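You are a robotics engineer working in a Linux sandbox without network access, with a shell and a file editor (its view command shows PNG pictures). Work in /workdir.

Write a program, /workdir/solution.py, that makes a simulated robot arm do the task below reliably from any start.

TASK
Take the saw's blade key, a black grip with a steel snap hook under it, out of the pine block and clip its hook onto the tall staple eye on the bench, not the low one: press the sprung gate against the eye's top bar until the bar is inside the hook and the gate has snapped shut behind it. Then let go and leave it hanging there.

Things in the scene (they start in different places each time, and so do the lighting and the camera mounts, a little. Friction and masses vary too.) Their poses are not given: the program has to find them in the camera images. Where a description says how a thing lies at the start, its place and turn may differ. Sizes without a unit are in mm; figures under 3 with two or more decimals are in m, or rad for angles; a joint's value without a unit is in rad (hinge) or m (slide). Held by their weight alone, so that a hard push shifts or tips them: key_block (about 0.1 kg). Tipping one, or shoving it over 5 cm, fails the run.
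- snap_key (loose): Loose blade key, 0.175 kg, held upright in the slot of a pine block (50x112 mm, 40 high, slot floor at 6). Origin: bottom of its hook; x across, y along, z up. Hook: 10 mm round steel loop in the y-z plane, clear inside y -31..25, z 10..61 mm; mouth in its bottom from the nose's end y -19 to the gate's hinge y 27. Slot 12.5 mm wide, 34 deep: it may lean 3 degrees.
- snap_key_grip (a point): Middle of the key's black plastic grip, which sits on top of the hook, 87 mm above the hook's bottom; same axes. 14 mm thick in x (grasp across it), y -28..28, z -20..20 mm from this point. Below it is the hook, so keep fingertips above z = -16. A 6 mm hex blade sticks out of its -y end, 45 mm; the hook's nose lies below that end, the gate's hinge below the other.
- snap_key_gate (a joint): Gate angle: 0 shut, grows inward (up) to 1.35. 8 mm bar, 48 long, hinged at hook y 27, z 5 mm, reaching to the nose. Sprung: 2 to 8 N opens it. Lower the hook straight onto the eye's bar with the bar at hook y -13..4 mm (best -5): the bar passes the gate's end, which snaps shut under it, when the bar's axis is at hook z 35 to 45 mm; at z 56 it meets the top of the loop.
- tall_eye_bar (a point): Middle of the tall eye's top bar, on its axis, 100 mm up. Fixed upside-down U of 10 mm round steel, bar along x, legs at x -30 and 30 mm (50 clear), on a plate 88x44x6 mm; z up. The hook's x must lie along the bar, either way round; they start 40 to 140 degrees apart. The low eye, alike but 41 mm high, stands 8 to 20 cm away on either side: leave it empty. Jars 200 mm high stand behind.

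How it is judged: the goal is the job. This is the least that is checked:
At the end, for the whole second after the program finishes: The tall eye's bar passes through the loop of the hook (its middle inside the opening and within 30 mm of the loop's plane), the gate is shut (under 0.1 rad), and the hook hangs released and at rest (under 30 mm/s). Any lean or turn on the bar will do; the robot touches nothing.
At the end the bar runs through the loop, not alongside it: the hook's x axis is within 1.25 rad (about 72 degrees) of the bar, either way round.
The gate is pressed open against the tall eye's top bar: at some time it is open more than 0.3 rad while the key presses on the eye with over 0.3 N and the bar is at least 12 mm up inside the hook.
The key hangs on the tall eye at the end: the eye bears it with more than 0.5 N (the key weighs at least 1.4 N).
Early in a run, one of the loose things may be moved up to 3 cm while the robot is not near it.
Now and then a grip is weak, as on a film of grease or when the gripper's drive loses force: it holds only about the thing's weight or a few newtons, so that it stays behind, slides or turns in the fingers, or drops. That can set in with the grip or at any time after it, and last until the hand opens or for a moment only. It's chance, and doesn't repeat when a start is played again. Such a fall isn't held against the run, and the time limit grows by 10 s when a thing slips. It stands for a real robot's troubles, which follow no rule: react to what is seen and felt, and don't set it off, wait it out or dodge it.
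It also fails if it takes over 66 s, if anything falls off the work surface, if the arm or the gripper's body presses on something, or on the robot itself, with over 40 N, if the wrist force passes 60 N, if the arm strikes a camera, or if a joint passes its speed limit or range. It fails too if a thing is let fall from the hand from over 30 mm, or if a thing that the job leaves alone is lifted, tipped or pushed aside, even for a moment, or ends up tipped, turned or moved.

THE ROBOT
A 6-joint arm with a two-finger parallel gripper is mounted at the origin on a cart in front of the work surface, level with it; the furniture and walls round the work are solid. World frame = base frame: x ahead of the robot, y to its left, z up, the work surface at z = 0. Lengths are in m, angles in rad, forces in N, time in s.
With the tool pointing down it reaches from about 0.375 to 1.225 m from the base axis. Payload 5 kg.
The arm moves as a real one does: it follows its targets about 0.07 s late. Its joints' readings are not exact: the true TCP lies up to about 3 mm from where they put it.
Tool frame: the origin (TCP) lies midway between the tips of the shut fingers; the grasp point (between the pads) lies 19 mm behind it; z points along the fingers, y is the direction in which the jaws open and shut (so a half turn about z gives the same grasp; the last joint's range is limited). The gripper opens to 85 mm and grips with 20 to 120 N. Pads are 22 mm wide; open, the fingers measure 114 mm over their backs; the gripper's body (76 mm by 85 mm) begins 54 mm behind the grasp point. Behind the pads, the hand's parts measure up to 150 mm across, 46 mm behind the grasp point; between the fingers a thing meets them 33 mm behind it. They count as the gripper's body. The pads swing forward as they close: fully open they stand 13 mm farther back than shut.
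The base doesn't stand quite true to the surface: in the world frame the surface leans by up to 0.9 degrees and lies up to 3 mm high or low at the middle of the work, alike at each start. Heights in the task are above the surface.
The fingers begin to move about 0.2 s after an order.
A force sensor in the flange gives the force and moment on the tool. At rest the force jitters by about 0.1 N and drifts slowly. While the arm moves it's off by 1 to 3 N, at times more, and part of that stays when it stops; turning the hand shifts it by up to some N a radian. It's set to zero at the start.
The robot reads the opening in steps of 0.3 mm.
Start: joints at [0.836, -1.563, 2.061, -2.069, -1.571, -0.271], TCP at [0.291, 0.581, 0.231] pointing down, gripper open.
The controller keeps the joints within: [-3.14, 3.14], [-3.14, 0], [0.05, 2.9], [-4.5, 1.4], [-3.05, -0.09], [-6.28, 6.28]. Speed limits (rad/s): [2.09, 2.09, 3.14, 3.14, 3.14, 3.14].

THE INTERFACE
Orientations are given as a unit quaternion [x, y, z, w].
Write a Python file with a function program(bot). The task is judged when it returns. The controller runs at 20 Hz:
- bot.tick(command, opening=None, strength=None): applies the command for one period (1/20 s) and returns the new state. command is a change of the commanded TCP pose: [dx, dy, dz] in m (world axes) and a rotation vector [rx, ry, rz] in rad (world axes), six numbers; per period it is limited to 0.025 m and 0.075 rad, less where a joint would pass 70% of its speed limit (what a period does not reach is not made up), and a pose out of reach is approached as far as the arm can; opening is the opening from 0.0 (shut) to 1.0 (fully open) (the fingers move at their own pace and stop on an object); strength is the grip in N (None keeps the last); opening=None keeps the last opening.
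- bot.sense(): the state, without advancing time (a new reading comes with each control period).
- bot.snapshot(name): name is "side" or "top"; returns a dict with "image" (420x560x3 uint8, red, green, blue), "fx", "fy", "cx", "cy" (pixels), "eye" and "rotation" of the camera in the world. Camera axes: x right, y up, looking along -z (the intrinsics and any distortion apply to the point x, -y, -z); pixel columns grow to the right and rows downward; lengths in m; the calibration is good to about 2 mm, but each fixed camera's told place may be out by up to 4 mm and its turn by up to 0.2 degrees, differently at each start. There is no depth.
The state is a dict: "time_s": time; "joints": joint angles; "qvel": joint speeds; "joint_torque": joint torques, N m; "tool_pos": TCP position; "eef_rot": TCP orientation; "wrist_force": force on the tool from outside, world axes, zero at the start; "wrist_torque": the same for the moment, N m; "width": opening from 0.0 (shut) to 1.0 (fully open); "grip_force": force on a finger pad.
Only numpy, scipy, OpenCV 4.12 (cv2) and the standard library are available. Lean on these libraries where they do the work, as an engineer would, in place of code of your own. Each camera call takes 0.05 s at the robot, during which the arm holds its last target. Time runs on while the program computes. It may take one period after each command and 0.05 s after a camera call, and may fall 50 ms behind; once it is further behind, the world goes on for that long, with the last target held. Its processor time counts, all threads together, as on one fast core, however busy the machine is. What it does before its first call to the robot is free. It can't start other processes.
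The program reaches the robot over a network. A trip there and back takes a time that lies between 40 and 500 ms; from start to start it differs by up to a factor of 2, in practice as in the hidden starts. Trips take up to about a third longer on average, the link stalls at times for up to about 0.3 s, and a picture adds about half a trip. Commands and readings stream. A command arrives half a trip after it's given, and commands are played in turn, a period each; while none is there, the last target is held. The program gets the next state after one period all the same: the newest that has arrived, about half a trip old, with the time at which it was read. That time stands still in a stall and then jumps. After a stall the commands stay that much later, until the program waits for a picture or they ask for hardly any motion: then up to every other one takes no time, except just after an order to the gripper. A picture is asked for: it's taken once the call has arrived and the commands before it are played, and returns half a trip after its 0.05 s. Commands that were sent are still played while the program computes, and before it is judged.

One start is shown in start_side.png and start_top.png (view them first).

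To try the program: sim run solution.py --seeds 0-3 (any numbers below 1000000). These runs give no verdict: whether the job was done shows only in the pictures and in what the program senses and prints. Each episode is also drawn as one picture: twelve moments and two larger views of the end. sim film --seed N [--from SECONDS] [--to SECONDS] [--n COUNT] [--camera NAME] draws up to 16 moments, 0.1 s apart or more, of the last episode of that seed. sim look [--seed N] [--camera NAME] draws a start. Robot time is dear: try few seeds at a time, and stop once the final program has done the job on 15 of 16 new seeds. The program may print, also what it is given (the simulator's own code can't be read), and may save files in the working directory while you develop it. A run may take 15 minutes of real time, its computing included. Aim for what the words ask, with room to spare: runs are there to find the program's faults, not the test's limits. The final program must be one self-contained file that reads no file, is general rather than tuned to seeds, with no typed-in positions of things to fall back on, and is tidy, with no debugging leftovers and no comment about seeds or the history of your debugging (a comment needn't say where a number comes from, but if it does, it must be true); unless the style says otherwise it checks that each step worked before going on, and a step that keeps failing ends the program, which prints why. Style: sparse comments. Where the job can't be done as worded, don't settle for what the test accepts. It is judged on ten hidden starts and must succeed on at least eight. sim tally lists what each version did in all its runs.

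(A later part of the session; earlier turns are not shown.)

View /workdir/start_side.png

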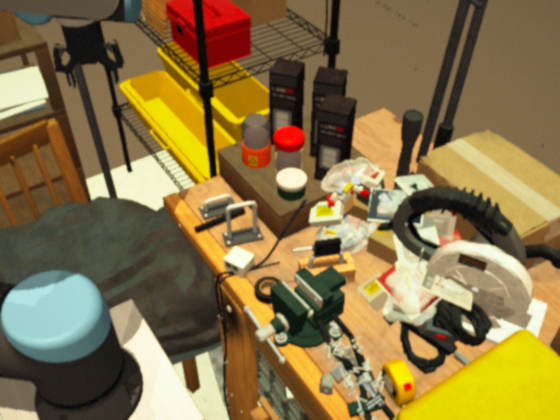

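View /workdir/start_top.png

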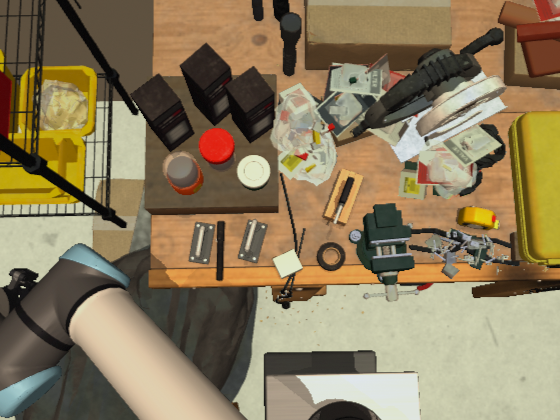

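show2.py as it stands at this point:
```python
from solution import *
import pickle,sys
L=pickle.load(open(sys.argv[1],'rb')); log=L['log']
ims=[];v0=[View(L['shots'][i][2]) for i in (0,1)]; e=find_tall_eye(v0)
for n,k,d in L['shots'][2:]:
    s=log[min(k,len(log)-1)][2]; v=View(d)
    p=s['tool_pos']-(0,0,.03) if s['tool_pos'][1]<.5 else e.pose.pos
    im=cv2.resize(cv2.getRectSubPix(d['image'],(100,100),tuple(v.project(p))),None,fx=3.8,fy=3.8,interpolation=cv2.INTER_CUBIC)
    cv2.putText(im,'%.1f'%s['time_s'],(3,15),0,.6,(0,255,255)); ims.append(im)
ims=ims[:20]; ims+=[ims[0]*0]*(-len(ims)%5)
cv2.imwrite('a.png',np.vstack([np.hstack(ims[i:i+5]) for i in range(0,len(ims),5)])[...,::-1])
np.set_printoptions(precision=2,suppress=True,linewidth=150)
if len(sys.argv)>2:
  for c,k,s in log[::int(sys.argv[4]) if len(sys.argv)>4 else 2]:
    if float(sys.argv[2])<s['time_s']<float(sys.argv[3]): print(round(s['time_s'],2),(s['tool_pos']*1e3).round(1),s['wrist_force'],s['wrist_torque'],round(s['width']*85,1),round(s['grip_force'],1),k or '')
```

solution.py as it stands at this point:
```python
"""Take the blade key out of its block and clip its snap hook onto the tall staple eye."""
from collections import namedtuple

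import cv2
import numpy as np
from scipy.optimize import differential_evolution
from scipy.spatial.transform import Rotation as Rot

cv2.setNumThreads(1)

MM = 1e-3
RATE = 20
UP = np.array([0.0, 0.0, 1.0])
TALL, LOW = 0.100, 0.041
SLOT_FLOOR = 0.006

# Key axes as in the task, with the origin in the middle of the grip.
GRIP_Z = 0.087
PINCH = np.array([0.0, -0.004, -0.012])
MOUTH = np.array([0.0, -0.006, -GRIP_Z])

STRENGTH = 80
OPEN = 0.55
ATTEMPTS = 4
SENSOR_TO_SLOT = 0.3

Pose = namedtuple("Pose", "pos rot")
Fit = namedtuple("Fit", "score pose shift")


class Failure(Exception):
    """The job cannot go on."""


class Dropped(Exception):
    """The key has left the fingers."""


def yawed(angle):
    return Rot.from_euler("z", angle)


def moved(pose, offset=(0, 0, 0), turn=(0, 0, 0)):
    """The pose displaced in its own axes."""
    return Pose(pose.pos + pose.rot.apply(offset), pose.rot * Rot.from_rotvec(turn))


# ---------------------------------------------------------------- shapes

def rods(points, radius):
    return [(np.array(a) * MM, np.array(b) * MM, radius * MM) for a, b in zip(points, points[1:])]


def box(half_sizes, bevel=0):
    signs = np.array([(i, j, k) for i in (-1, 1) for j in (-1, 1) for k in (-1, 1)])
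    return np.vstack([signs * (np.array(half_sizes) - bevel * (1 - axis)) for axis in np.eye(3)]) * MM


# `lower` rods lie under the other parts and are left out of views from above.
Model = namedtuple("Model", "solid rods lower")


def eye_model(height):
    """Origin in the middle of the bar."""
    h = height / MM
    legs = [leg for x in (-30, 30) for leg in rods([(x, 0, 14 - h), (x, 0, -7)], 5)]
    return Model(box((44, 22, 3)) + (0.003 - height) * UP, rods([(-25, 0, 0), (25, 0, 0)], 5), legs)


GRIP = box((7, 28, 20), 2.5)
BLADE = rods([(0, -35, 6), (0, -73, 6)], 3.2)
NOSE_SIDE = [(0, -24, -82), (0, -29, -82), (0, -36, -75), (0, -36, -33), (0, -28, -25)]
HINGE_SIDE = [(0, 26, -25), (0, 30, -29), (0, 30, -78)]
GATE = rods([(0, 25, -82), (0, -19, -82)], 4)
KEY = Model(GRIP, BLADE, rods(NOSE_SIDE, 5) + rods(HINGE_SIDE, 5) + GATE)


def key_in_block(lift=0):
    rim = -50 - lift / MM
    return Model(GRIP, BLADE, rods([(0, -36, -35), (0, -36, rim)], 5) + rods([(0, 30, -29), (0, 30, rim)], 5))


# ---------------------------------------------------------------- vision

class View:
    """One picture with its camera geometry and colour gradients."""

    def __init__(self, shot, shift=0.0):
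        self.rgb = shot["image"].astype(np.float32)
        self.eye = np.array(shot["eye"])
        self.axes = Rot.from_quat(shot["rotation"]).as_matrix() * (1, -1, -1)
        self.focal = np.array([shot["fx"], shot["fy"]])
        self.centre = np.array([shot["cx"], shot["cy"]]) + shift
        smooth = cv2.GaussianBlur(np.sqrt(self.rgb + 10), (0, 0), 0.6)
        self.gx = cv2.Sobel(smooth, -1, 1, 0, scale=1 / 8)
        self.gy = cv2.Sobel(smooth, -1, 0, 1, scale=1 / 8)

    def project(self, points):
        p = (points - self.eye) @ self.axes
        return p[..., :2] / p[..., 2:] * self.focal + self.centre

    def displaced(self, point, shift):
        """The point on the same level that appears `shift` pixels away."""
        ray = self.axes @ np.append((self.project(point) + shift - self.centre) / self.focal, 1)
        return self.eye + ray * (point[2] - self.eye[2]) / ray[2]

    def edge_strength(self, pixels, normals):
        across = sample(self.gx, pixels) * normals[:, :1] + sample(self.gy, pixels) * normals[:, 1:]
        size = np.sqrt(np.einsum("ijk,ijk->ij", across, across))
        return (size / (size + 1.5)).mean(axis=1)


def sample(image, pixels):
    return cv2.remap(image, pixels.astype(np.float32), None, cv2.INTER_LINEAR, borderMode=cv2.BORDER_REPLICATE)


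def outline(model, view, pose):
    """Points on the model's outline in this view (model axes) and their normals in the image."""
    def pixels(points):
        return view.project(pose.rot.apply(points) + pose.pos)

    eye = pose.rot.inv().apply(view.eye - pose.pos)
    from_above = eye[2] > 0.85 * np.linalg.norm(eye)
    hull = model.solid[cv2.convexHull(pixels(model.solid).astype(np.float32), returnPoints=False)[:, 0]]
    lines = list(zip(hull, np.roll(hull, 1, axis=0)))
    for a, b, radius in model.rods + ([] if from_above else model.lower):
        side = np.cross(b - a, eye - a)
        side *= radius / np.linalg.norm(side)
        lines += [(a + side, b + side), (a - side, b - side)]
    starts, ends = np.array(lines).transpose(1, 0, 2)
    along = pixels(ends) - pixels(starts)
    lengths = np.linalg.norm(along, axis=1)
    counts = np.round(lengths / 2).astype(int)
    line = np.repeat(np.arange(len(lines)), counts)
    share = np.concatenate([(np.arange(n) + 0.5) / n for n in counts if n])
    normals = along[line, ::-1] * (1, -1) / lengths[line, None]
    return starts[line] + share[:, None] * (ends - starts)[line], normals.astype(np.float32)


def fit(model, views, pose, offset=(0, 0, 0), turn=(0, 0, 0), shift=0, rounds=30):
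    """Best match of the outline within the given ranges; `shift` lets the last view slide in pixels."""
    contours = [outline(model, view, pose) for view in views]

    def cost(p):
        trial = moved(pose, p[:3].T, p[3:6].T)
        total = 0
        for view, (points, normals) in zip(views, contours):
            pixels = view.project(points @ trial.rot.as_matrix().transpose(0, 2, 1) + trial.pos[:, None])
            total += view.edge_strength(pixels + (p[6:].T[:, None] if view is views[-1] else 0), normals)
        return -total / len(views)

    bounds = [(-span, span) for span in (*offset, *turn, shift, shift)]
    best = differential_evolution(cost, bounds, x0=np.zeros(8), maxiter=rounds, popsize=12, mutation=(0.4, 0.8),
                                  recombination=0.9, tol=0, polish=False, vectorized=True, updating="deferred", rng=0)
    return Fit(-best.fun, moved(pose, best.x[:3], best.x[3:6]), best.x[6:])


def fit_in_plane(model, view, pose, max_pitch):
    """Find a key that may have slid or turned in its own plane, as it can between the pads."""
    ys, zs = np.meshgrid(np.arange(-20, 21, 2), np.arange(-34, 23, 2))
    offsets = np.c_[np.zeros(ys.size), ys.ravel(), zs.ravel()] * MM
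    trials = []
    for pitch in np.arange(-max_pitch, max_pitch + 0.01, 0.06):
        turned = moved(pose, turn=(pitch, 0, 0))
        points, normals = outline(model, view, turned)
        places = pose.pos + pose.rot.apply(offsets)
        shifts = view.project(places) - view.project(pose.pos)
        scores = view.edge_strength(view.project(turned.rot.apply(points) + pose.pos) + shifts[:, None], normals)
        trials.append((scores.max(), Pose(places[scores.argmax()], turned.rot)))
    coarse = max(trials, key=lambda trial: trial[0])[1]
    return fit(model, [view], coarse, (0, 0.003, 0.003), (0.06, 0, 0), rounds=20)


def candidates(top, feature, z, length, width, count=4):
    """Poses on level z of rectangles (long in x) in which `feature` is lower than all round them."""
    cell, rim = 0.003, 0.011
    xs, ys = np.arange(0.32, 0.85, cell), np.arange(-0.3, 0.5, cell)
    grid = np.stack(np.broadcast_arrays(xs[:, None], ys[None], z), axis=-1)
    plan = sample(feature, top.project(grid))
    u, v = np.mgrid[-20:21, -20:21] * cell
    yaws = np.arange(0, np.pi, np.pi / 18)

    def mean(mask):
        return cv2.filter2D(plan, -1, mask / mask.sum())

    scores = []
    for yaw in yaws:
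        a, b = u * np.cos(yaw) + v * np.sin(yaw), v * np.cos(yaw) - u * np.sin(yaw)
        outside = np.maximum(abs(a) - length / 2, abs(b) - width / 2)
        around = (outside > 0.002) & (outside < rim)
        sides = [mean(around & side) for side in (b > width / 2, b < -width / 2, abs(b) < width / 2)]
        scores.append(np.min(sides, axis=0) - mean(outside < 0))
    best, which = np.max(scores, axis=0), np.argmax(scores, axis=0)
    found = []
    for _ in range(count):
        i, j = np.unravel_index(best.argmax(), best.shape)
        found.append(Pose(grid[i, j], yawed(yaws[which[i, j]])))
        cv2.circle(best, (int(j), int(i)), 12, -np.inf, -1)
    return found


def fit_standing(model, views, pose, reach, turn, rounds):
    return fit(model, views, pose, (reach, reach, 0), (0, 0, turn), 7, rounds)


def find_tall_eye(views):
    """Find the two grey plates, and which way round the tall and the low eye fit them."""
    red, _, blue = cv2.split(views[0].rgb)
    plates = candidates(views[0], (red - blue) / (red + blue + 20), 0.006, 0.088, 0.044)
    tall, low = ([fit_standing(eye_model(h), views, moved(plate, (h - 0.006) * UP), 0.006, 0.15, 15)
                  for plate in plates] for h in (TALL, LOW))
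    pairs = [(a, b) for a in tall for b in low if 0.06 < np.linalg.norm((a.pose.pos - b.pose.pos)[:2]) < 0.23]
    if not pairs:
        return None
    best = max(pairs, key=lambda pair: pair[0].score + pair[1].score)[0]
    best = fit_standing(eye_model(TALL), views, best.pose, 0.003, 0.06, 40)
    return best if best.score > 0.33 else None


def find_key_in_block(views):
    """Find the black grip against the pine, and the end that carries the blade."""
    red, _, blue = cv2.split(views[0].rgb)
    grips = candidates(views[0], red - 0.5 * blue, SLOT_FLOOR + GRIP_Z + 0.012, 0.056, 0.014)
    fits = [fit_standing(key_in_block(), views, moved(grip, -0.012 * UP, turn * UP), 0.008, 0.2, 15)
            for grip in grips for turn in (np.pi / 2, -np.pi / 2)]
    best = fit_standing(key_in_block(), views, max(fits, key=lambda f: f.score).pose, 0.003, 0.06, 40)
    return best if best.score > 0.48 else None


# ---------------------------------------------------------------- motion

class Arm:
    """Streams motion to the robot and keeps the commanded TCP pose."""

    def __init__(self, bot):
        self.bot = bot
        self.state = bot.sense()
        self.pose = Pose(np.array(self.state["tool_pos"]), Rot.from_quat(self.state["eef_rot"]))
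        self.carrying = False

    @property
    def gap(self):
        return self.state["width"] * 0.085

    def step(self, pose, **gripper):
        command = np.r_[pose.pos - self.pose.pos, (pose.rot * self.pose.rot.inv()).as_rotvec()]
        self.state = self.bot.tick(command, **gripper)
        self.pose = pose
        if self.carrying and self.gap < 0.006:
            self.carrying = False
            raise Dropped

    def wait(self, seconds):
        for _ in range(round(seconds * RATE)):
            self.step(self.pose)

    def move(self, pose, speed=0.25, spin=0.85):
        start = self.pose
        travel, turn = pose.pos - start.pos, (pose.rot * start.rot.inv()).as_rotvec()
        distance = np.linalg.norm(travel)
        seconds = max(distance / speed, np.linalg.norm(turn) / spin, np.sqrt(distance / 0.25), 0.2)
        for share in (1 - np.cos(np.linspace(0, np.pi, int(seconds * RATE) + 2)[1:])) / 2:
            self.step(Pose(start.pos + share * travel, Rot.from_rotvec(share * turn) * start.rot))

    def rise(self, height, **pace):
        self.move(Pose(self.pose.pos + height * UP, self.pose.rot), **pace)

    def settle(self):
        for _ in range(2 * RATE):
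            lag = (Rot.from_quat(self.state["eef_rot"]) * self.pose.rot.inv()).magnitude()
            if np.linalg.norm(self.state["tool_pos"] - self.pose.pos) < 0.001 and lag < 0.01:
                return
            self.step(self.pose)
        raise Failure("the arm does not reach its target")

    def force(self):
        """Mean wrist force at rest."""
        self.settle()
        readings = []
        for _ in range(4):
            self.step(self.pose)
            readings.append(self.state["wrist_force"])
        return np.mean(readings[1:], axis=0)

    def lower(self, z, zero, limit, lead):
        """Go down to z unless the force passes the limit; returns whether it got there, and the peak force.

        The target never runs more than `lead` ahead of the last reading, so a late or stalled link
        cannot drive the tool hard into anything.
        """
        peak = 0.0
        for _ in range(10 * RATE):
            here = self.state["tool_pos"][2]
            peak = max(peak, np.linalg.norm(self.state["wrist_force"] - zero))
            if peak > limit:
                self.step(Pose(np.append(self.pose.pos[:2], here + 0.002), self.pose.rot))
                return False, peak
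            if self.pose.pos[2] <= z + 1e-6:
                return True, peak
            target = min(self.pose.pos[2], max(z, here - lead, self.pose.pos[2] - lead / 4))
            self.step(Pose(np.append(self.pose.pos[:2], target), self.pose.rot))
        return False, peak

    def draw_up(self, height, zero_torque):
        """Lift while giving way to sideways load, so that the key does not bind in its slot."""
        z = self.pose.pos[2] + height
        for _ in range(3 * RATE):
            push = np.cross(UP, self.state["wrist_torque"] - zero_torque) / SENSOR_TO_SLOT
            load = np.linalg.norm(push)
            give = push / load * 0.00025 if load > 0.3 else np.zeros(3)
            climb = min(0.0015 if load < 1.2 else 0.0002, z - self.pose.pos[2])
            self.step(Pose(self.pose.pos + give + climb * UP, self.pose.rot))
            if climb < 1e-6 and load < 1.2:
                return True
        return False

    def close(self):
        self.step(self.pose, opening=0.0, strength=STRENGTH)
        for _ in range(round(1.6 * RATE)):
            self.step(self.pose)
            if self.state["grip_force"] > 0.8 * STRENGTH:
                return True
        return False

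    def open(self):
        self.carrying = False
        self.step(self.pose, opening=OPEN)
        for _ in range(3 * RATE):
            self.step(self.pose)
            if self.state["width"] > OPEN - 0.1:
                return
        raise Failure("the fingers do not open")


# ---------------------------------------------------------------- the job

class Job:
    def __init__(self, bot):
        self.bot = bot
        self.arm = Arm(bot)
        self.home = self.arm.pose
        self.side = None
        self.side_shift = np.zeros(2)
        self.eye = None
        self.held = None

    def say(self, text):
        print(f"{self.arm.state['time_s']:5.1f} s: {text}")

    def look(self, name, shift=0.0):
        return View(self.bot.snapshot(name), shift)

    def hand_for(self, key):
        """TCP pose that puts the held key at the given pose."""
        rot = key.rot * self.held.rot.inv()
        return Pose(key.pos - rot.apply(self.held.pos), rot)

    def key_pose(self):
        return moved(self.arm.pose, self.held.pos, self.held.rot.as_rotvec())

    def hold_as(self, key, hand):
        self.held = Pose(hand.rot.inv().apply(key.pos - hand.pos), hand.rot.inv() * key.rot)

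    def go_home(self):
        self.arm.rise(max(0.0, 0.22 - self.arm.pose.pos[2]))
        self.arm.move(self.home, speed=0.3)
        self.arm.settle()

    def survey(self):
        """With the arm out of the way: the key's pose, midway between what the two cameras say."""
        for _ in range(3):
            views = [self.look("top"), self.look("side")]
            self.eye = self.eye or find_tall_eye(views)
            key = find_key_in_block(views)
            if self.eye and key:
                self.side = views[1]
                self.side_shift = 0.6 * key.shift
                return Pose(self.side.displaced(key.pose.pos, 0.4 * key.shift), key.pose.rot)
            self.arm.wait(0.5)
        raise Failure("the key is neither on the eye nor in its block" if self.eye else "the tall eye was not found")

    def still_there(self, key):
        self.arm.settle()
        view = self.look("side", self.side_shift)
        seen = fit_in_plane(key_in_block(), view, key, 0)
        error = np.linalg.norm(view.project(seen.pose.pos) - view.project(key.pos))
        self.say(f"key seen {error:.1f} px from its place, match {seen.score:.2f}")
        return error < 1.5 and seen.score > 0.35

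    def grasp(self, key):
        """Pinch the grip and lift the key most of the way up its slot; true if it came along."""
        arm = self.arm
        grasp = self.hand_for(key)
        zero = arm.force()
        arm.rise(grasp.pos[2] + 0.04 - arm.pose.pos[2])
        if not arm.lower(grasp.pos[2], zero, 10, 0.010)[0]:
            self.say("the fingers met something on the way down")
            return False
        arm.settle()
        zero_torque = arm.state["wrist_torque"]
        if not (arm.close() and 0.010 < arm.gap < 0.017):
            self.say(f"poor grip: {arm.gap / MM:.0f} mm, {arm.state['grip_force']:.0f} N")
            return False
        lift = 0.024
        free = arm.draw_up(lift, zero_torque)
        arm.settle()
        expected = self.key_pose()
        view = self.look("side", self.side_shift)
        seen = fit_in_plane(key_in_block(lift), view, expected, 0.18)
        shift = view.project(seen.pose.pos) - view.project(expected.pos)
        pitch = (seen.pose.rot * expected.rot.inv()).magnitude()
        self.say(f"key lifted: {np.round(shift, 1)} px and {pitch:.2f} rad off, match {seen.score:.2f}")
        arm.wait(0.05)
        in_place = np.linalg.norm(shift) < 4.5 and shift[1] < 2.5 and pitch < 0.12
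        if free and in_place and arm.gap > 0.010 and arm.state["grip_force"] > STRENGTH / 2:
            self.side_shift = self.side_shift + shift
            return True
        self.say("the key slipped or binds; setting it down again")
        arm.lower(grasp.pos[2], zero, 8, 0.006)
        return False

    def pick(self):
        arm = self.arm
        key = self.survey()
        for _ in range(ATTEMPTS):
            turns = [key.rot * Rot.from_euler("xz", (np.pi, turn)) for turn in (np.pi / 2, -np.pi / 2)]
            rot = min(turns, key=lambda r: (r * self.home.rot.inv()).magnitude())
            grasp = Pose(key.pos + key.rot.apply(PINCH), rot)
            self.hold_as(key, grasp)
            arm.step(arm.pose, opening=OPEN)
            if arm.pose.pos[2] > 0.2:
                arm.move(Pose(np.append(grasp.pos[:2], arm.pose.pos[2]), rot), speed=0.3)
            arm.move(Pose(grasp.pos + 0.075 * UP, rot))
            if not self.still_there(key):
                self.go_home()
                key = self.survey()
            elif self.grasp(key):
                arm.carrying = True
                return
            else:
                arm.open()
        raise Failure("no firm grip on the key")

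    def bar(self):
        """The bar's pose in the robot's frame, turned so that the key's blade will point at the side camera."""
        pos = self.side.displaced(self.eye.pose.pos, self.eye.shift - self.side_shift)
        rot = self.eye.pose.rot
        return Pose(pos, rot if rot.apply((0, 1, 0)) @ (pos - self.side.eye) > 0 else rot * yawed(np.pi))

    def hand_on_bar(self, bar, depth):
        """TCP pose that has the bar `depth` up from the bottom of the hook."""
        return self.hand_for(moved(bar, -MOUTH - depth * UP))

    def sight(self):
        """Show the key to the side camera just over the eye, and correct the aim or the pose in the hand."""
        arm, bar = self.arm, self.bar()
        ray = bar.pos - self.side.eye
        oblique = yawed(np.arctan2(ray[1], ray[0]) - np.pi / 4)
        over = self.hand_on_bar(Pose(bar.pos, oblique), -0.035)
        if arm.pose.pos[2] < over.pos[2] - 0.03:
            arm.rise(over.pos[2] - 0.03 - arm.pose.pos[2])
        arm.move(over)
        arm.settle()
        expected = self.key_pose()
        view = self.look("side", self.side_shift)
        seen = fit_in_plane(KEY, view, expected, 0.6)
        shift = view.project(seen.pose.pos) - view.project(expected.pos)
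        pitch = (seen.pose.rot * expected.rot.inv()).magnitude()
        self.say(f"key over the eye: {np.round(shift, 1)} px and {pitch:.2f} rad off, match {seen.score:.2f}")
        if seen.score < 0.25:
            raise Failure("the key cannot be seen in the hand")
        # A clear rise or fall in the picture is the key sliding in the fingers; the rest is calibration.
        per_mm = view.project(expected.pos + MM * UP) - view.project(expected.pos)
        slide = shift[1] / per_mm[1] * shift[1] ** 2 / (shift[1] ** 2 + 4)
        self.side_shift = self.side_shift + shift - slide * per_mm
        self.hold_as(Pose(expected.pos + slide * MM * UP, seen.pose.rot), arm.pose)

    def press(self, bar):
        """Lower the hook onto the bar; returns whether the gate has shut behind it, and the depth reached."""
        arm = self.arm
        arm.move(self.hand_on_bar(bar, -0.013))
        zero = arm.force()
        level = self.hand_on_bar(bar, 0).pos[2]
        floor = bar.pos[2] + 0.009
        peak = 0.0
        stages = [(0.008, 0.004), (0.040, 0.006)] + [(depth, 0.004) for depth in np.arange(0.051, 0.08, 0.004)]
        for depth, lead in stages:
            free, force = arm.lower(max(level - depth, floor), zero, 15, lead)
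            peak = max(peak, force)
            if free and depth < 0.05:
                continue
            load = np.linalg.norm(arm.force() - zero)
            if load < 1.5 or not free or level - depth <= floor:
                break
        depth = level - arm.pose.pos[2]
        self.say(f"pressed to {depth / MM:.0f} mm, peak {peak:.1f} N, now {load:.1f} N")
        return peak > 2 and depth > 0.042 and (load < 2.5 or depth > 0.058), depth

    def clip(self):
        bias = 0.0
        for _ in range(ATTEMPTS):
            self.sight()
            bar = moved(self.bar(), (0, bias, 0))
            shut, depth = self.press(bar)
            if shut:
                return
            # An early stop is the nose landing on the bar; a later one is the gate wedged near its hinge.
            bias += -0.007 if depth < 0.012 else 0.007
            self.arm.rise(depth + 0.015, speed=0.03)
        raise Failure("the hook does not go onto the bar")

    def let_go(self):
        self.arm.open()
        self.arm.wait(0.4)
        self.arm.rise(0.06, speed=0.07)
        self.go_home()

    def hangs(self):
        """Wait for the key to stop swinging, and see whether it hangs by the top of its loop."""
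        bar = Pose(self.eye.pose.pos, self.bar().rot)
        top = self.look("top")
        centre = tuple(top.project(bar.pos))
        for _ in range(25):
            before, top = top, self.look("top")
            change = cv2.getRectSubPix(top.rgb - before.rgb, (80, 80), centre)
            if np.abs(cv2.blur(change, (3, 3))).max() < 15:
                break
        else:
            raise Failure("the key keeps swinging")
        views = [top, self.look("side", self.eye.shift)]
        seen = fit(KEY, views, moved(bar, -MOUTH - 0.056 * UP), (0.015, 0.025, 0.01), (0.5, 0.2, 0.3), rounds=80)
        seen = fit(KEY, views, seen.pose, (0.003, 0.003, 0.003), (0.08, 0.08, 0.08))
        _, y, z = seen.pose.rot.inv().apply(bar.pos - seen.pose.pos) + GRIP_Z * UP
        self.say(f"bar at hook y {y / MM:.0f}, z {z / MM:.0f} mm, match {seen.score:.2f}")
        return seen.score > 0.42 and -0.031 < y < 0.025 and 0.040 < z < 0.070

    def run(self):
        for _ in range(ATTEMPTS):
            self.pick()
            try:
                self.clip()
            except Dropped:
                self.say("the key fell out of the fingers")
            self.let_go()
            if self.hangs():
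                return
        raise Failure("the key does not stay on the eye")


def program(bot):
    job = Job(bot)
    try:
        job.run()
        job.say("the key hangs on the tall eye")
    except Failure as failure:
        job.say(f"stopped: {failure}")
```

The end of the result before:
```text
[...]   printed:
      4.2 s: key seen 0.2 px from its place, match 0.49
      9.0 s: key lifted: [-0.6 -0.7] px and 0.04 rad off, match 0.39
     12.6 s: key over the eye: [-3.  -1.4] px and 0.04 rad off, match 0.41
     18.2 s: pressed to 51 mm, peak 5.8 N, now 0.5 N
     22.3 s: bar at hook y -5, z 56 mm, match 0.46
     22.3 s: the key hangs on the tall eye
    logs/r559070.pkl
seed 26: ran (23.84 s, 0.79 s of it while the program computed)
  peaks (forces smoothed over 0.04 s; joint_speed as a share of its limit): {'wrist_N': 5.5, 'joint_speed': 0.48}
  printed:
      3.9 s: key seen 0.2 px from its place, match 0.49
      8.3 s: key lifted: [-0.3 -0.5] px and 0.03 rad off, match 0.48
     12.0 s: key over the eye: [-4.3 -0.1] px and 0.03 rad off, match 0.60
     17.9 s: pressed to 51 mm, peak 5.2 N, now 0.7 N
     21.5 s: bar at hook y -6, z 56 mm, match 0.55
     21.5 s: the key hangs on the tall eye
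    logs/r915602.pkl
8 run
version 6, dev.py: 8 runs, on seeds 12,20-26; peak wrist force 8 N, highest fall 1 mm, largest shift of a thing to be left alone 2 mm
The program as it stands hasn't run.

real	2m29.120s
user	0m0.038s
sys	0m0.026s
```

```bash
cd /workdir; cat > f_a.py <<'E'

# fault: stale key position, then a first grip that lets go during the lift, then a bad aim onto the nose
_s=Job.survey; _d=Arm.draw_up; _p=Job.press; N={'s':0,'d':0,'p':0}
def survey(self):
    k=_s(self); N['s']+=1
    return Pose(k.pos+(.015,.02,0),k.rot) if N['s']==1 else k
def draw_up(self,h,z):
    N['d']+=1
    if N['d']==1: self.step(self.pose,opening=.17); self.wait(.3)
    return _d(self,h,z)
def press(self,bar):
    N['p']+=1
    return _p(self,moved(bar,(0,.016,0)) if N['p']==1 else bar)
Job.survey=survey; Arm.draw_up=draw_up; Job.press=press
E
cat > f_b.py <<'E'

# fault: key sits 10 mm low and 0.3 rad turned in the fingers unknown to the program; then bad aim at the hinge side
_p=Job.press; N={'p':0}
def grasp(self,key):
    a=self.arm; g=self.hand_for(key); g=Pose(g.pos+.010*UP,Rot.from_rotvec(key.rot.apply((.3,0,0)))*g.rot)
    a.move(Pose(g.pos+.05*UP,g.rot)); a.move(g,speed=.05); a.settle(); z=a.state['wrist_torque']; a.close(); a.draw_up(.04,z); a.rise(.04); return True
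def press(self,bar):
    N['p']+=1
    return _p(self,moved(bar,(0,-.02,0)) if N['p']==1 else bar)
Job.grasp=grasp; Job.press=press
E
for x in a b; do cat solution.py f_$x.py rec_tail.py > dev_$x.py; done; sim run dev_a.py --seeds 27 & sim run dev_b.py --seeds 28 ; wait; sim tally | tail -3
python3 - <<'E'
import pickle,glob,numpy as np
for f in sorted(glob.glob('/workdir/logs/r*.pkl')):
    log=pickle.load(open(f,'rb'))['log']; g=np.array([s['grip_force'] for c,k,s in log]); i=np.where(g>60)[0]
    print(f[-11:],g[i[0]:i[-1]].min().round(),end='; ')
E
```

```text
seed 28: ran (20.33 s, 0.37 s of it while the program computed)
  peaks (forces smoothed over 0.04 s; joint_speed as a share of its limit): {'wrist_N': 50.62, 'joint_speed': 0.47}
  printed:
      3.7 s: key seen 0.3 px from its place, match 0.54
     10.6 s: key over the eye: [-2.   3.1] px and 0.26 rad off, match 0.56
     18.8 s: stopped: the arm does not reach its target
    logs/r769406.pkl
seed 28 drawn, picture: /workdir/pics/film_36_28.png
1 run
seed 27: ran (42.6 s, 1.18 s of it while the program computed)
  peaks (forces smoothed over 0.04 s; joint_speed as a share of its limit): {'wrist_N': 38.56, 'joint_speed': 0.47}
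  printed:
      3.9 s: key seen 8.3 px from its place, match 0.60
     11.2 s: key seen 0.1 px from its place, match 0.58
     15.8 s: key lifted: [-1.6  6.8] px and 0.06 rad off, match 0.49
     16.2 s: the key slipped or binds; setting it down again
     18.8 s: key seen 0.7 px from its place, match 0.57
     23.1 s: key lifted: [-0.1 -0.8] px and 0.02 rad off, match 0.47
     26.8 s: key over the eye: [-0.5  0.7] px and 0.02 rad off, match 0.61
     29.3 s: pressed to -7 mm, peak 21.4 N, now 0.3 N
     30.5 s: key over the eye: [-0.2 -0.3] px and 0.00 rad off, match 0.61
     36.5 s: pressed to 51 mm, peak 6.0 N, now 0.6 N
     40.2 s: bar at hook y -3, z 57 mm, match 0.56
     40.2 s: the key hangs on the tall eye
    logs/r631152.pkl
seed 27 drawn, picture: /workdir/pics/film_35_27.png
1 run
version 7, dev_b.py: 1 runs, on seeds 28; peak wrist force 51 N, highest fall 0 mm, largest shift of a thing to be left alone 3 mm
version 8, dev_a.py: 1 runs, on seeds 27; peak wrist force 39 N, highest fall 0 mm, largest shift of a thing to be left alone 0 mm
The program as it stands hasn't run.
r126164.pkl 78.0; r139395.pkl 78.0; r143004.pkl 77.0; 143004b.pkl 77.0; r432200.pkl 69.0; r453027.pkl 78.0; r465830.pkl 78.0; r494533.pkl 79.0; r516236.pkl 78.0; r525484.pkl 77.0; r549299.pkl 78.0; r549924.pkl 78.0; r559070.pkl 78.0; r631152.pkl 0.0; r701064.pkl 16.0; r713124.pkl 78.0; r759097.pkl 78.0; r769406.pkl 78.0; r791166.pkl 78.0; r915602.pkl 78.0; r924631.pkl 78.0; r980168.pkl 69.0;
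```

```bash
cd /workdir; python3 show2.py logs/r631152.pkl 28.2 29.3 1; echo; python3 show2.py logs/r769406.pkl 12.5 18 2; python3 - <<'E'
import pickle,numpy as np
for f in ('701064','432200'):
  log=pickle.load(open(f'logs/r{f}.pkl','rb'))['log']; g=np.array([s['grip_force'] for c,k,s in log]); i=np.where(g>60)[0]
  for j in range(i[0],i[-1]):
    if g[j]<75: s=log[j][2]; print(f,round(s['time_s'],2),g[j].round(1),round(s['width']*85,1),s['tool_pos'].round(3))
E
```

View /workdir/pics/film_36_28.png

```text
28.24 [403.6 352.3 188.1] [ 0.19  1.78 -1.37] [ 0.14 -0.01 -0.  ] 12.9 78.0 
28.27 [403.6 352.4 187.9] [ 0.19  1.86 -1.13] [ 0.13 -0.04  0.  ] 12.9 78.0 
28.32 [403.6 352.4 187. ] [ 0.14  1.87 -1.8 ] [ 0.14 -0.02  0.01] 12.9 78.0 
28.38 [403.6 352.4 185.8] [ 0.24  2.13 -1.39] [ 0.14 -0.01  0.  ] 12.9 78.0 
28.43 [403.6 352.3 185. ] [-0.24  1.89 -1.72] [ 0.13 -0.01  0.01] 12.9 78.0 
28.48 [403.6 352.3 184.2] [ 0.01  1.48 -2.15] [ 0.13 -0.01  0.01] 12.9 78.0 
28.54 [403.6 352.3 183.8] [ 0.14  1.91 -1.25] [0.12 0.   0.  ] 12.9 78.0 
28.58 [403.6 352.3 183.3] [ 0.51  1.67 -1.34] [ 0.13 -0.03  0.  ] 12.9 78.0 
28.63 [403.6 352.3 182.5] [ 0.34  1.95 -1.54] [ 0.14 -0.03  0.01] 12.9 78.0 
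28.68 [403.6 352.3 181.5] [ 0.45  2.09 -1.69] [ 0.13 -0.03  0.  ] 12.9 78.0 
28.72 [403.6 352.3 180.9] [-0.44  2.02  3.77] [ 0.1   0.26 -0.02] 12.9 78.9 
28.77 [403.8 352.5 180.4] [-2.76  1.74 10.42] [-0.25  1.09 -0.08] 12.9 79.8 
28.84 [404.1 352.6 180.1] [-5.81  0.85 18.83] [-0.71  2.17 -0.16] 12.9 81.0 
28.89 [404.3 352.7 179.8] [-8.53  0.74 28.64] [-1.05  3.32 -0.23] 12.9 82.3 
28.94 [404.7 353.  179.4] [-6.7   4.96 31.54] [ 0.4   2.57 -0.19] 12.9 83.0 
28.99 [405.  353.2 179.1] [-9.13  4.14 38.44] [-0.13  3.38 -0.27] 12.9 84.0 
29.04 [405.2 353.2 179.3] [-6.37  2.57 25.44] [-0.51  2.49 -0.19] 12.9 82.5 
29.09 [404.1 352.6 180.6] [-0.6   0.99 -1.34] [0.05 0.15 0.  ] 12.9 78.3 
29.14 [403.9 352.5 181.9] [ 0.18  1.58 -1.21] [ 0.11 -0.02  0.  ] 12.9 78.3 
29.18 [403.8 352.4 182.1] [ 0.23  1.7  -1.75] [ 0.12 -0.03  0.  ] 12.9 78.3 
29.23 [403.8 352.4 182.2] [ 0.35  1.54 -2.01] [ 0.12 -0.03  0.  ] 12.9 78.3 
29.28 [403.6 352.4 182. ] [ 0.22  1.82 -1.62] [ 0.13 -0.01  0.01] 12.9 78.3 

12.55 [414.6 271.5 192.8] [-0.94 -0.91 -1.07] [-0.53  0.28 -0.01] 12.3 78.2 
12.64 [414.6 271.5 192.6] [-0.67 -0.91 -0.85] [-0.5   0.27 -0.02] 12.3 78.2 
12.72 [414.6 271.5 191.2] [-0.67 -0.88 -1.15] [-0.51  0.28 -0.03] 12.3 78.2 
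12.83 [414.7 271.5 189.4] [-1.15 -1.04  2.18] [-0.27  0.31  0.  ] 12.3 78.8 
12.94 [414.8 271.5 188.7] [-1.47 -1.12  2.64] [-0.22  0.39  0.03] 12.3 78.9 
13.04 [414.8 271.5 187.5] [-1.   -1.54  2.92] [-0.23  0.36  0.01] 12.3 78.9 
13.13 [414.8 271.5 186. ] [-1.13 -1.31  3.04] [-0.29  0.34  0.01] 12.3 78.9 
13.24 [414.8 271.5 184.9] [-1.93 -1.98  3.88] [-0.35  0.41  0.03] 12.3 79.0 
13.34 [414.9 271.5 183.9] [-1.87 -1.79  4.14] [-0.49  0.4   0.01] 12.3 79.1 
13.44 [415.  271.5 182.5] [-1.36 -2.06  4.76] [-0.44  0.19 -0.02] 12.3 79.0 
13.55 [415.  271.5 181.3] [-1.17 -2.33  5.03] [-0.39  0.21 -0.02] 12.3 79.0 
13.64 [415.  271.5 180.3] [-0.97 -1.49  5.17] [-0.25  0.15 -0.01] 12.3 79.0 
13.75 [415.1 271.5 178.9] [-0.95 -1.16  5.51] [-0.14  0.06 -0.03] 12.3 79.1 
13.84 [415.1 271.6 177.9] [-0.49 -1.37  5.8 ] [-0.07  0.02 -0.03] 12.3 79.1 
13.93 [415.1 271.6 176.9] [-0.76 -1.14  5.8 ] [-0.05  0.04 -0.  ] 12.3 79.1 
14.04 [415.1 271.6 175.5] [-0.19 -0.61  6.06] [ 0.01 -0.07 -0.03] 12.3 79.1 
14.13 [415.2 271.6 174.5] [-0.03 -0.16  5.74] [ 0.17 -0.11 -0.01] 12.3 79.1 
14.22 [415.2 271.6 173.7] [0.15 0.19 5.28] [ 0.24 -0.14 -0.  ] 12.3 79.1 
14.34 [415.2 271.6 172.3] [0.12 0.6  6.31] [ 0.33 -0.11  0.01] 12.3 79.1 
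14.44 [415.2 271.6 169.8] [-0.25 -0.32  5.94] [ 0.38 -0.31 -0.03] 12.3 79.1 
14.54 [415.2 271.7 168.3] [-0.02  0.14  5.27] [ 0.5  -0.28 -0.01] 12.3 79.1 
14.65 [415.2 271.6 166.9] [-0.26  0.61  6.03] [ 0.52 -0.33 -0.03] 12.3 79.1 
14.73 [415.3 271.7 164.9] [0.07 0.59 5.34] [ 0.55 -0.42 -0.02] 12.3 79.1 
14.84 [415.2 271.7 163. ] [0.22 1.21 4.98] [ 0.66 -0.4  -0.01] 12.3 79.0 
14.93 [415.2 271.7 161.7] [0.28 0.78 5.  ] [ 0.68 -0.4  -0.02] 12.3 79.0 
15.04 [415.2 271.7 159.6] [0.74 1.11 4.94] [ 0.69 -0.42 -0.02] 12.3 79.0 
15.12 [415.2 271.7 158. ] [1.14 1.33 5.22] [ 0.71 -0.43 -0.02] 12.3 79.0 
15.24 [415.2 271.7 156.3] [0.76 1.79 5.04] [ 0.75 -0.4  -0.  ] 12.3 79.0 
15.33 [415.2 271.7 154.5] [0.82 1.95 4.27] [ 0.72 -0.44 -0.02] 12.3 78.9 
15.45 [415.2 271.7 152.5] [1.13 1.97 4.56] [ 0.75 -0.42 -0.01] 12.3 78.9 
15.52 [415.2 271.7 151.4] [1.04 2.15 4.29] [ 0.74 -0.45 -0.02] 12.3 78.9 
15.62 [415.2 271.7 149.5] [1.1  1.38 4.9 ] [ 0.72 -0.42 -0.01] 12.3 78.9 
15.74 [415.1 271.7 147.2] [0.42 1.46 3.17] [ 0.71 -0.44 -0.03] 12.3 78.8 
15.83 [415.1 271.7 145.9] [1.01 1.91 3.18] [ 0.73 -0.38 -0.02] 12.3 78.8 
15.94 [415.1 271.7 143.9] [1.   1.65 2.57] [ 0.75 -0.4  -0.02] 12.3 78.8 
16.02 [415.1 271.7 142.1] [1.56 2.28 0.92] [ 0.75 -0.46 -0.03] 12.3 78.6 
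16.13 [414.9 271.7 140.5] [ 1.43  2.63 -0.08] [ 0.79 -0.54 -0.04] 12.3 78.3 
16.24 [414.8 271.7 139.9] [ 2.16  3.14 -0.3 ] [ 0.84 -0.61 -0.04] 12.3 78.0 
16.33 [414.9 271.7 138.7] [1.98 2.72 0.05] [ 0.78 -0.51 -0.03] 12.3 78.3 
16.43 [414.8 271.7 136.9] [ 2.27  3.7  -2.33] [ 0.8  -0.51 -0.02] 12.3 78.1 
16.51 [414.7 271.7 136.2] [ 1.59  3.56 -0.51] [ 0.91 -0.37  0.04] 12.3 78.3 
16.64 [414.6 271.5 134.6] [-0.25 -1.32 -0.96] [-0.51  0.28 -0.03] 12.3 79.5 
16.73 [414.6 271.5 133.1] [-0.47 -1.74 -1.68] [-0.51  0.3  -0.03] 12.3 79.5 
16.84 [414.6 271.5 132. ] [-0.34 -1.15 -0.85] [-0.51  0.28 -0.03] 12.3 79.5 
16.91 [414.6 271.5 131.1] [-1.49 -1.86  2.44] [-0.43  0.48  0.03] 12.3 80.0 
17.05 [415.2 271.6 130. ] [-27.54 -13.91  44.31] [-1.13  6.7   1.38] 12.3 86.7 
17.11 [415.3 271.6 130. ] [-26.66 -13.26  42.24] [-1.11  6.5   1.35] 12.3 86.4 
17.24 [415.3 271.6 130. ] [-25.12 -12.61  39.79] [-1.09  6.12  1.25] 12.3 86.3 
17.33 [415.3 271.6 130. ] [-24.74 -12.57  39.65] [-1.09  6.09  1.25] 12.3 86.3 
17.42 [415.3 271.6 130. ] [-24.92 -12.4   39.62] [-1.09  6.08  1.25] 12.3 86.3 
17.52 [415.3 271.6 130. ] [-24.88 -12.73  39.62] [-1.07  6.08  1.24] 12.3 86.3 
17.64 [415.3 271.6 130. ] [-25.   -12.56  39.55] [-1.09  6.07  1.23] 12.3 86.3 
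17.73 [415.3 271.6 130. ] [-24.83 -12.5   39.59] [-1.07  6.07  1.25] 12.3 86.3 
17.84 [415.3 271.6 130. ] [-24.79 -12.56  39.58] [-1.07  6.09  1.24] 12.3 86.3 
17.93 [415.3 271.6 130. ] [-24.9  -12.6   39.62] [-1.07  6.06  1.25] 12.3 86.3 
701064 9.68 15.7 13.7 [ 0.506 -0.022  0.146]
432200 6.62 69.5 12.9 [ 0.507 -0.017  0.081]
```

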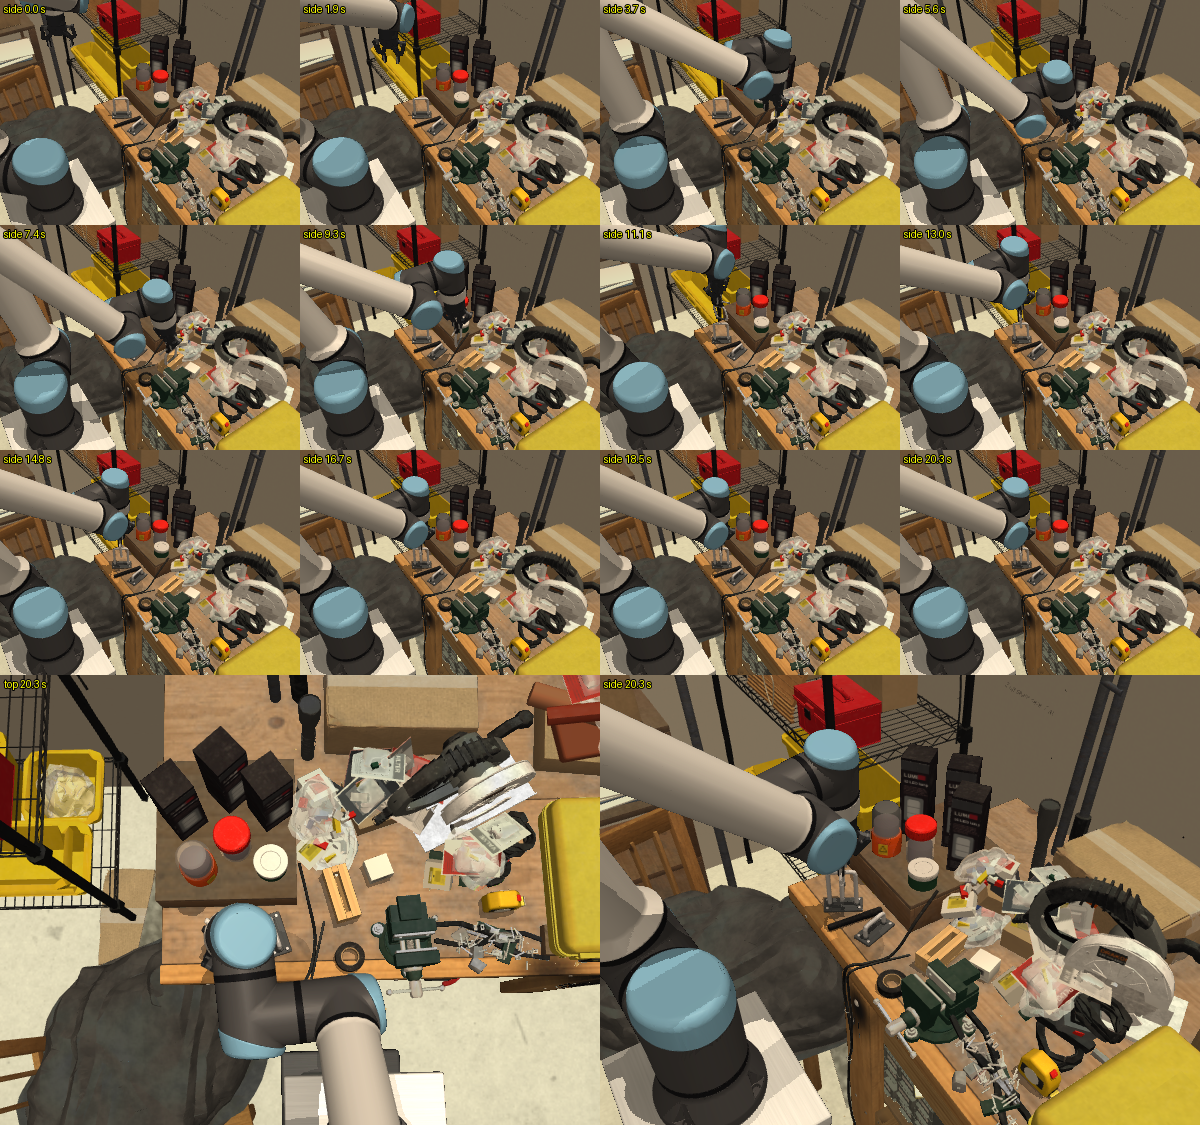

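```bash
cd /workdir; python3 - <<'E'
s=open('solution.py').read()
s=s.replace("            if self.pose.pos[2] <= z + 1e-6:\n","            if here < z + 0.001:\n")
a=s.index("        level = self.hand_on_bar(bar, 0).pos[2]"); b=s.index("        depth = level - arm.pose.pos[2]")
s=s[:a]+'''        level = self.hand_on_bar(bar, 0).pos[2]
        untouched, peak = arm.lower(level - 0.006, zero, 2, 0.003)
        if not untouched:
            level = arm.state["tool_pos"][2] - GATE_TOUCH
        # The depths past 50 mm are for a key that has slid up in the fingers; their tips must stay over the bar.
        floor = bar.pos[2] + 0.009
        stages = [(0.006, 0.003), (0.038, 0.005)] + [(mm * MM, 0.003) for mm in range(50, 100, 3)]
        for depth, lead in stages:
            free, force = arm.lower(max(level - depth, floor), zero, 14, lead)
            peak = max(peak, force)
            if free and depth < 0.045:
                continue
            load = np.linalg.norm(arm.force() - zero)
            if load < 1.5 or not free or level - depth <= floor:
                break
'''+s[b:]
s=s.replace("MOUTH = np.array([0.0, -0.006, -GRIP_Z])\n","MOUTH = np.array([0.0, -0.005, -GRIP_Z])\nGATE_TOUCH = 0.003  # the bar's axis is this far below the hook when it begins to open the gate\n")
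s=s.replace('''    def survey(self):
        """With the arm out of the way: the key's pose, midway between what the two cameras say."""''','''    def survey(self):
        """With the arm out of the way: the key's pose, between what the two cameras say."""''')
s=s.replace('''            if self.eye and key:
''','''            if self.eye and key and (self.block is None or np.linalg.norm(key.pose.pos - self.block) < 0.05):
                self.block = key.pose.pos
''')
s=s.replace("        self.eye = None\n","        self.eye = None\n        self.block = None\n")
open('solution.py','w').write(s)
E
cat > t5.py <<'E'
from solution import *
import pickle,glob
S=[(f,[pickle.load(open(f,'rb'))[n] for n in('top','side')]) for f in sorted(glob.glob('data/*'))]+[(f,[s[2] for s in pickle.load(open(f,'rb'))['shots'][:2]]) for f in sorted(glob.glob('logs/r*'))]
for f,sh in S:
    views=[View(s) for s in sh]; red,_,blue=cv2.split(views[0].rgb)
    grips = candidates(views[0], red - 0.5 * blue, .105, 0.056, 0.014)
    k=[fit_standing(key_in_block(), views, moved(g, -0.012 * UP, t * UP), 0.008, 0.2, 15).score for g in grips for t in (np.pi / 2, -np.pi / 2)]
    plates = candidates(views[0], (red - blue) / (red + blue + 20), 0.006, 0.088, 0.044)
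    tall, low = ([fit_standing(eye_model(h), views, moved(p, (h - 0.006) * UP), 0.006, 0.15, 15) for p in plates] for h in (TALL, LOW))
    pr=sorted([(a.score+b.score,i,j) for i,a in enumerate(tall) for j,b in enumerate(low) if 0.06 < np.linalg.norm((a.pose.pos - b.pose.pos)[:2]) < 0.23])[::-1]
    print(f,np.argmax(k)//2,np.round(sorted(k)[::-1][:3],2),pr[0][1:],np.round([p[0] for p in pr[:2]],2),round(tall[pr[0][1]].score,2),tall[pr[0][1]].shift.round(1))
E
python3 t5.py
for x in a b; do cat solution.py f_$x.py rec_tail.py > dev_$x.py; done; sim run dev_a.py --seeds 29 & sim run dev_b.py --seeds 28 ; wait; sim tally | tail -3
```

```text
data/g0.pkl 0 [0.6  0.5  0.49] (0, 1) [1.01 0.82] 0.51 [-2.3  0.4]
data/g1.pkl 0 [0.6  0.5  0.42] (1, 0) [0.87 0.79] 0.44 [3.3 1.2]
data/g10.pkl 0 [0.54 0.44 0.36] (0, 1) [0.83 0.68] 0.42 [-1.7 -2.2]
data/g11.pkl 0 [0.59 0.47 0.43] (1, 0) [0.9  0.75] 0.47 [ 1.9 -3.1]
data/g2.pkl 0 [0.6  0.51 0.44] (0, 1) [0.97 0.8 ] 0.48 [-2.  -1.8]
data/g3.pkl 0 [0.59 0.51 0.5 ] (0, 1) [0.96 0.87] 0.49 [ 0.4 -0.4]
data/g4.pkl 0 [0.58 0.5  0.42] (0, 1) [0.98 0.81] 0.48 [ 0.6 -0.8]
data/g5.pkl 0 [0.6  0.5  0.46] (1, 0) [1.02 0.84] 0.53 [-0.8 -1.6]
data/g6.pkl 0 [0.6  0.49 0.43] (0, 1) [0.94 0.83] 0.47 [ 0.3 -2.3]
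data/g7.pkl 0 [0.55 0.48 0.42] (0, 1) [1.02 0.83] 0.52 [-2.2 -0.6]
data/g8.pkl 0 [0.58 0.48 0.42] (0, 2) [1.   0.85] 0.5 [-4.5  0.3]
data/g9.pkl 0 [0.59 0.5  0.43] (1, 0) [0.98 0.86] 0.5 [1.7 0.9]
logs/r126164.pkl 0 [0.55 0.46 0.4 ] (1, 0) [0.88 0.73] 0.44 [-2.   3.1]
logs/r139395.pkl 0 [0.55 0.48 0.42] (1, 0) [0.95 0.83] 0.49 [0.1 0.5]
logs/r143004.pkl 0 [0.6  0.49 0.46] (0, 1) [1.02 0.8 ] 0.52 [-2.2  0.2]
logs/r143004b.pkl 0 [0.6  0.49 0.46] (0, 1) [1.02 0.8 ] 0.52 [-2.2  0.2]
logs/r432200.pkl 0 [0.61 0.49 0.42] (2, 1) [1.01 0.86] 0.5 [ 0.8 -1.7]
logs/r453027.pkl 0 [0.58 0.47 0.47] (0, 1) [0.92 0.77] 0.47 [-1.9 -0.2]
logs/r465830.pkl 0 [0.6  0.51 0.43] (0, 1) [0.97 0.8 ] 0.48 [-1.9 -1.8]
logs/r494533.pkl 0 [0.59 0.52 0.47] (0, 1) [0.99 0.85] 0.5 [-1.4 -0.3]
logs/r516236.pkl 0 [0.6  0.5  0.46] (1, 0) [1.02 0.84] 0.53 [-0.8 -1.6]
logs/r525484.pkl 0 [0.6  0.47 0.46] (1, 0) [0.93 0.77] 0.47 [ 1. -1.]
logs/r549299.pkl 0 [0.58 0.48 0.42] (3, 1) [0.95 0.82] 0.47 [0.7 0.7]
logs/r549924.pkl 0 [0.58 0.48 0.39] (1, 0) [0.94 0.83] 0.46 [1.2 1.5]
logs/r559070.pkl 0 [0.56 0.45 0.42] (0, 1) [0.8  0.67] 0.42 [ 0.1 -2.8]
logs/r631152.pkl 0 [0.61 0.49 0.4 ] (1, 0) [1.02 0.85] 0.52 [-1.2 -1.5]
logs/r701064.pkl 0 [0.59 0.49 0.48] (0, 1) [0.89 0.74] 0.43 [-2.4 -0.5]
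logs/r713124.pkl 0 [0.63 0.55 0.46] (1, 0) [1.05 0.9 ] 0.53 [2.9 2.3]
logs/r759097.pkl 0 [0.59 0.47 0.41] (0, 1) [1.02 0.91] 0.51 [1.2 1.9]
logs/r769406.pkl 0 [0.6  0.53 0.41] (0, 1) [1.   0.83] 0.49 [0.3 0.2]
logs/r791166.pkl 0 [0.6  0.5  0.43] (1, 0) [0.98 0.82] 0.49 [-1.1 -1. ]
logs/r915602.pkl 0 [0.58 0.48 0.47] (0, 1) [0.9  0.75] 0.42 [1.  0.4]
logs/r924631.pkl 0 [0.59 0.5  0.42] (0, 1) [0.98 0.81] 0.48 [ 0.7 -0.8]
logs/r980168.pkl 0 [0.59 0.51 0.5 ] (0, 1) [0.96 0.87] 0.49 [ 0.2 -0.3]
seed 28: ran (25.3 s, 0.53 s of it while the program computed)
  peaks (forces smoothed over 0.04 s; joint_speed as a share of its limit): {'wrist_N': 9.24, 'joint_speed': 0.5}
  printed:
      3.8 s: key seen 0.3 px from its place, match 0.55
     10.7 s: key over the eye: [-2.2  3.2] px and 0.27 rad off, match 0.56
     19.2 s: pressed to 53 mm, peak 8.8 N, now 0.4 N
     22.9 s: bar at hook y -19, z 64 mm, match 0.49
     22.9 s: the key hangs on the tall eye
    logs/r769406b.pkl
seed 28 drawn, picture: /workdir/pics/film_38_28.png
1 run
seed 29: ran (40.08 s, 0.88 s of it while the program computed)
  peaks (forces smoothed over 0.04 s; joint_speed as a share of its limit): {'wrist_N': 38.47, 'joint_speed': 0.47}
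  printed:
      3.6 s: key seen 8.3 px from its place, match 0.53
     10.1 s: key seen 0.1 px from its place, match 0.49
     14.1 s: key lifted: [-1.7  6.5] px and 0.06 rad off, match 0.41
     14.4 s: the key slipped or binds; setting it down again
     16.7 s: key seen 1.2 px from its place, match 0.49
     20.4 s: key lifted: [-0.7 -1.6] px and 0.03 rad off, match 0.43
     23.7 s: key over the eye: [-3.   0.5] px and 0.02 rad off, match 0.42
     26.8 s: pressed to 1 mm, peak 19.4 N, now 0.7 N
     27.9 s: key over the eye: [-0.8 -2.3] px and 0.03 rad off, match 0.41
     34.1 s: pressed to 50 mm, peak 7.3 N, now 0.7 N
     37.9 s: bar at hook y 2, z 57 mm, match 0.54
     37.9 s: the key hangs on the tall eye
    logs/r954981.pkl
seed 29 drawn, picture: /workdir/pics/film_37_29.png
1 run
version 9, dev_b.py: 1 runs, on seeds 28; peak wrist force 9 N, highest fall 1 mm, largest shift of a thing to be left alone 3 mm
version 10, dev_a.py: 1 runs, on seeds 29; peak wrist force 38 N, highest fall 1 mm, largest shift of a thing to be left alone 4 mm
The program as it stands hasn't run.
```

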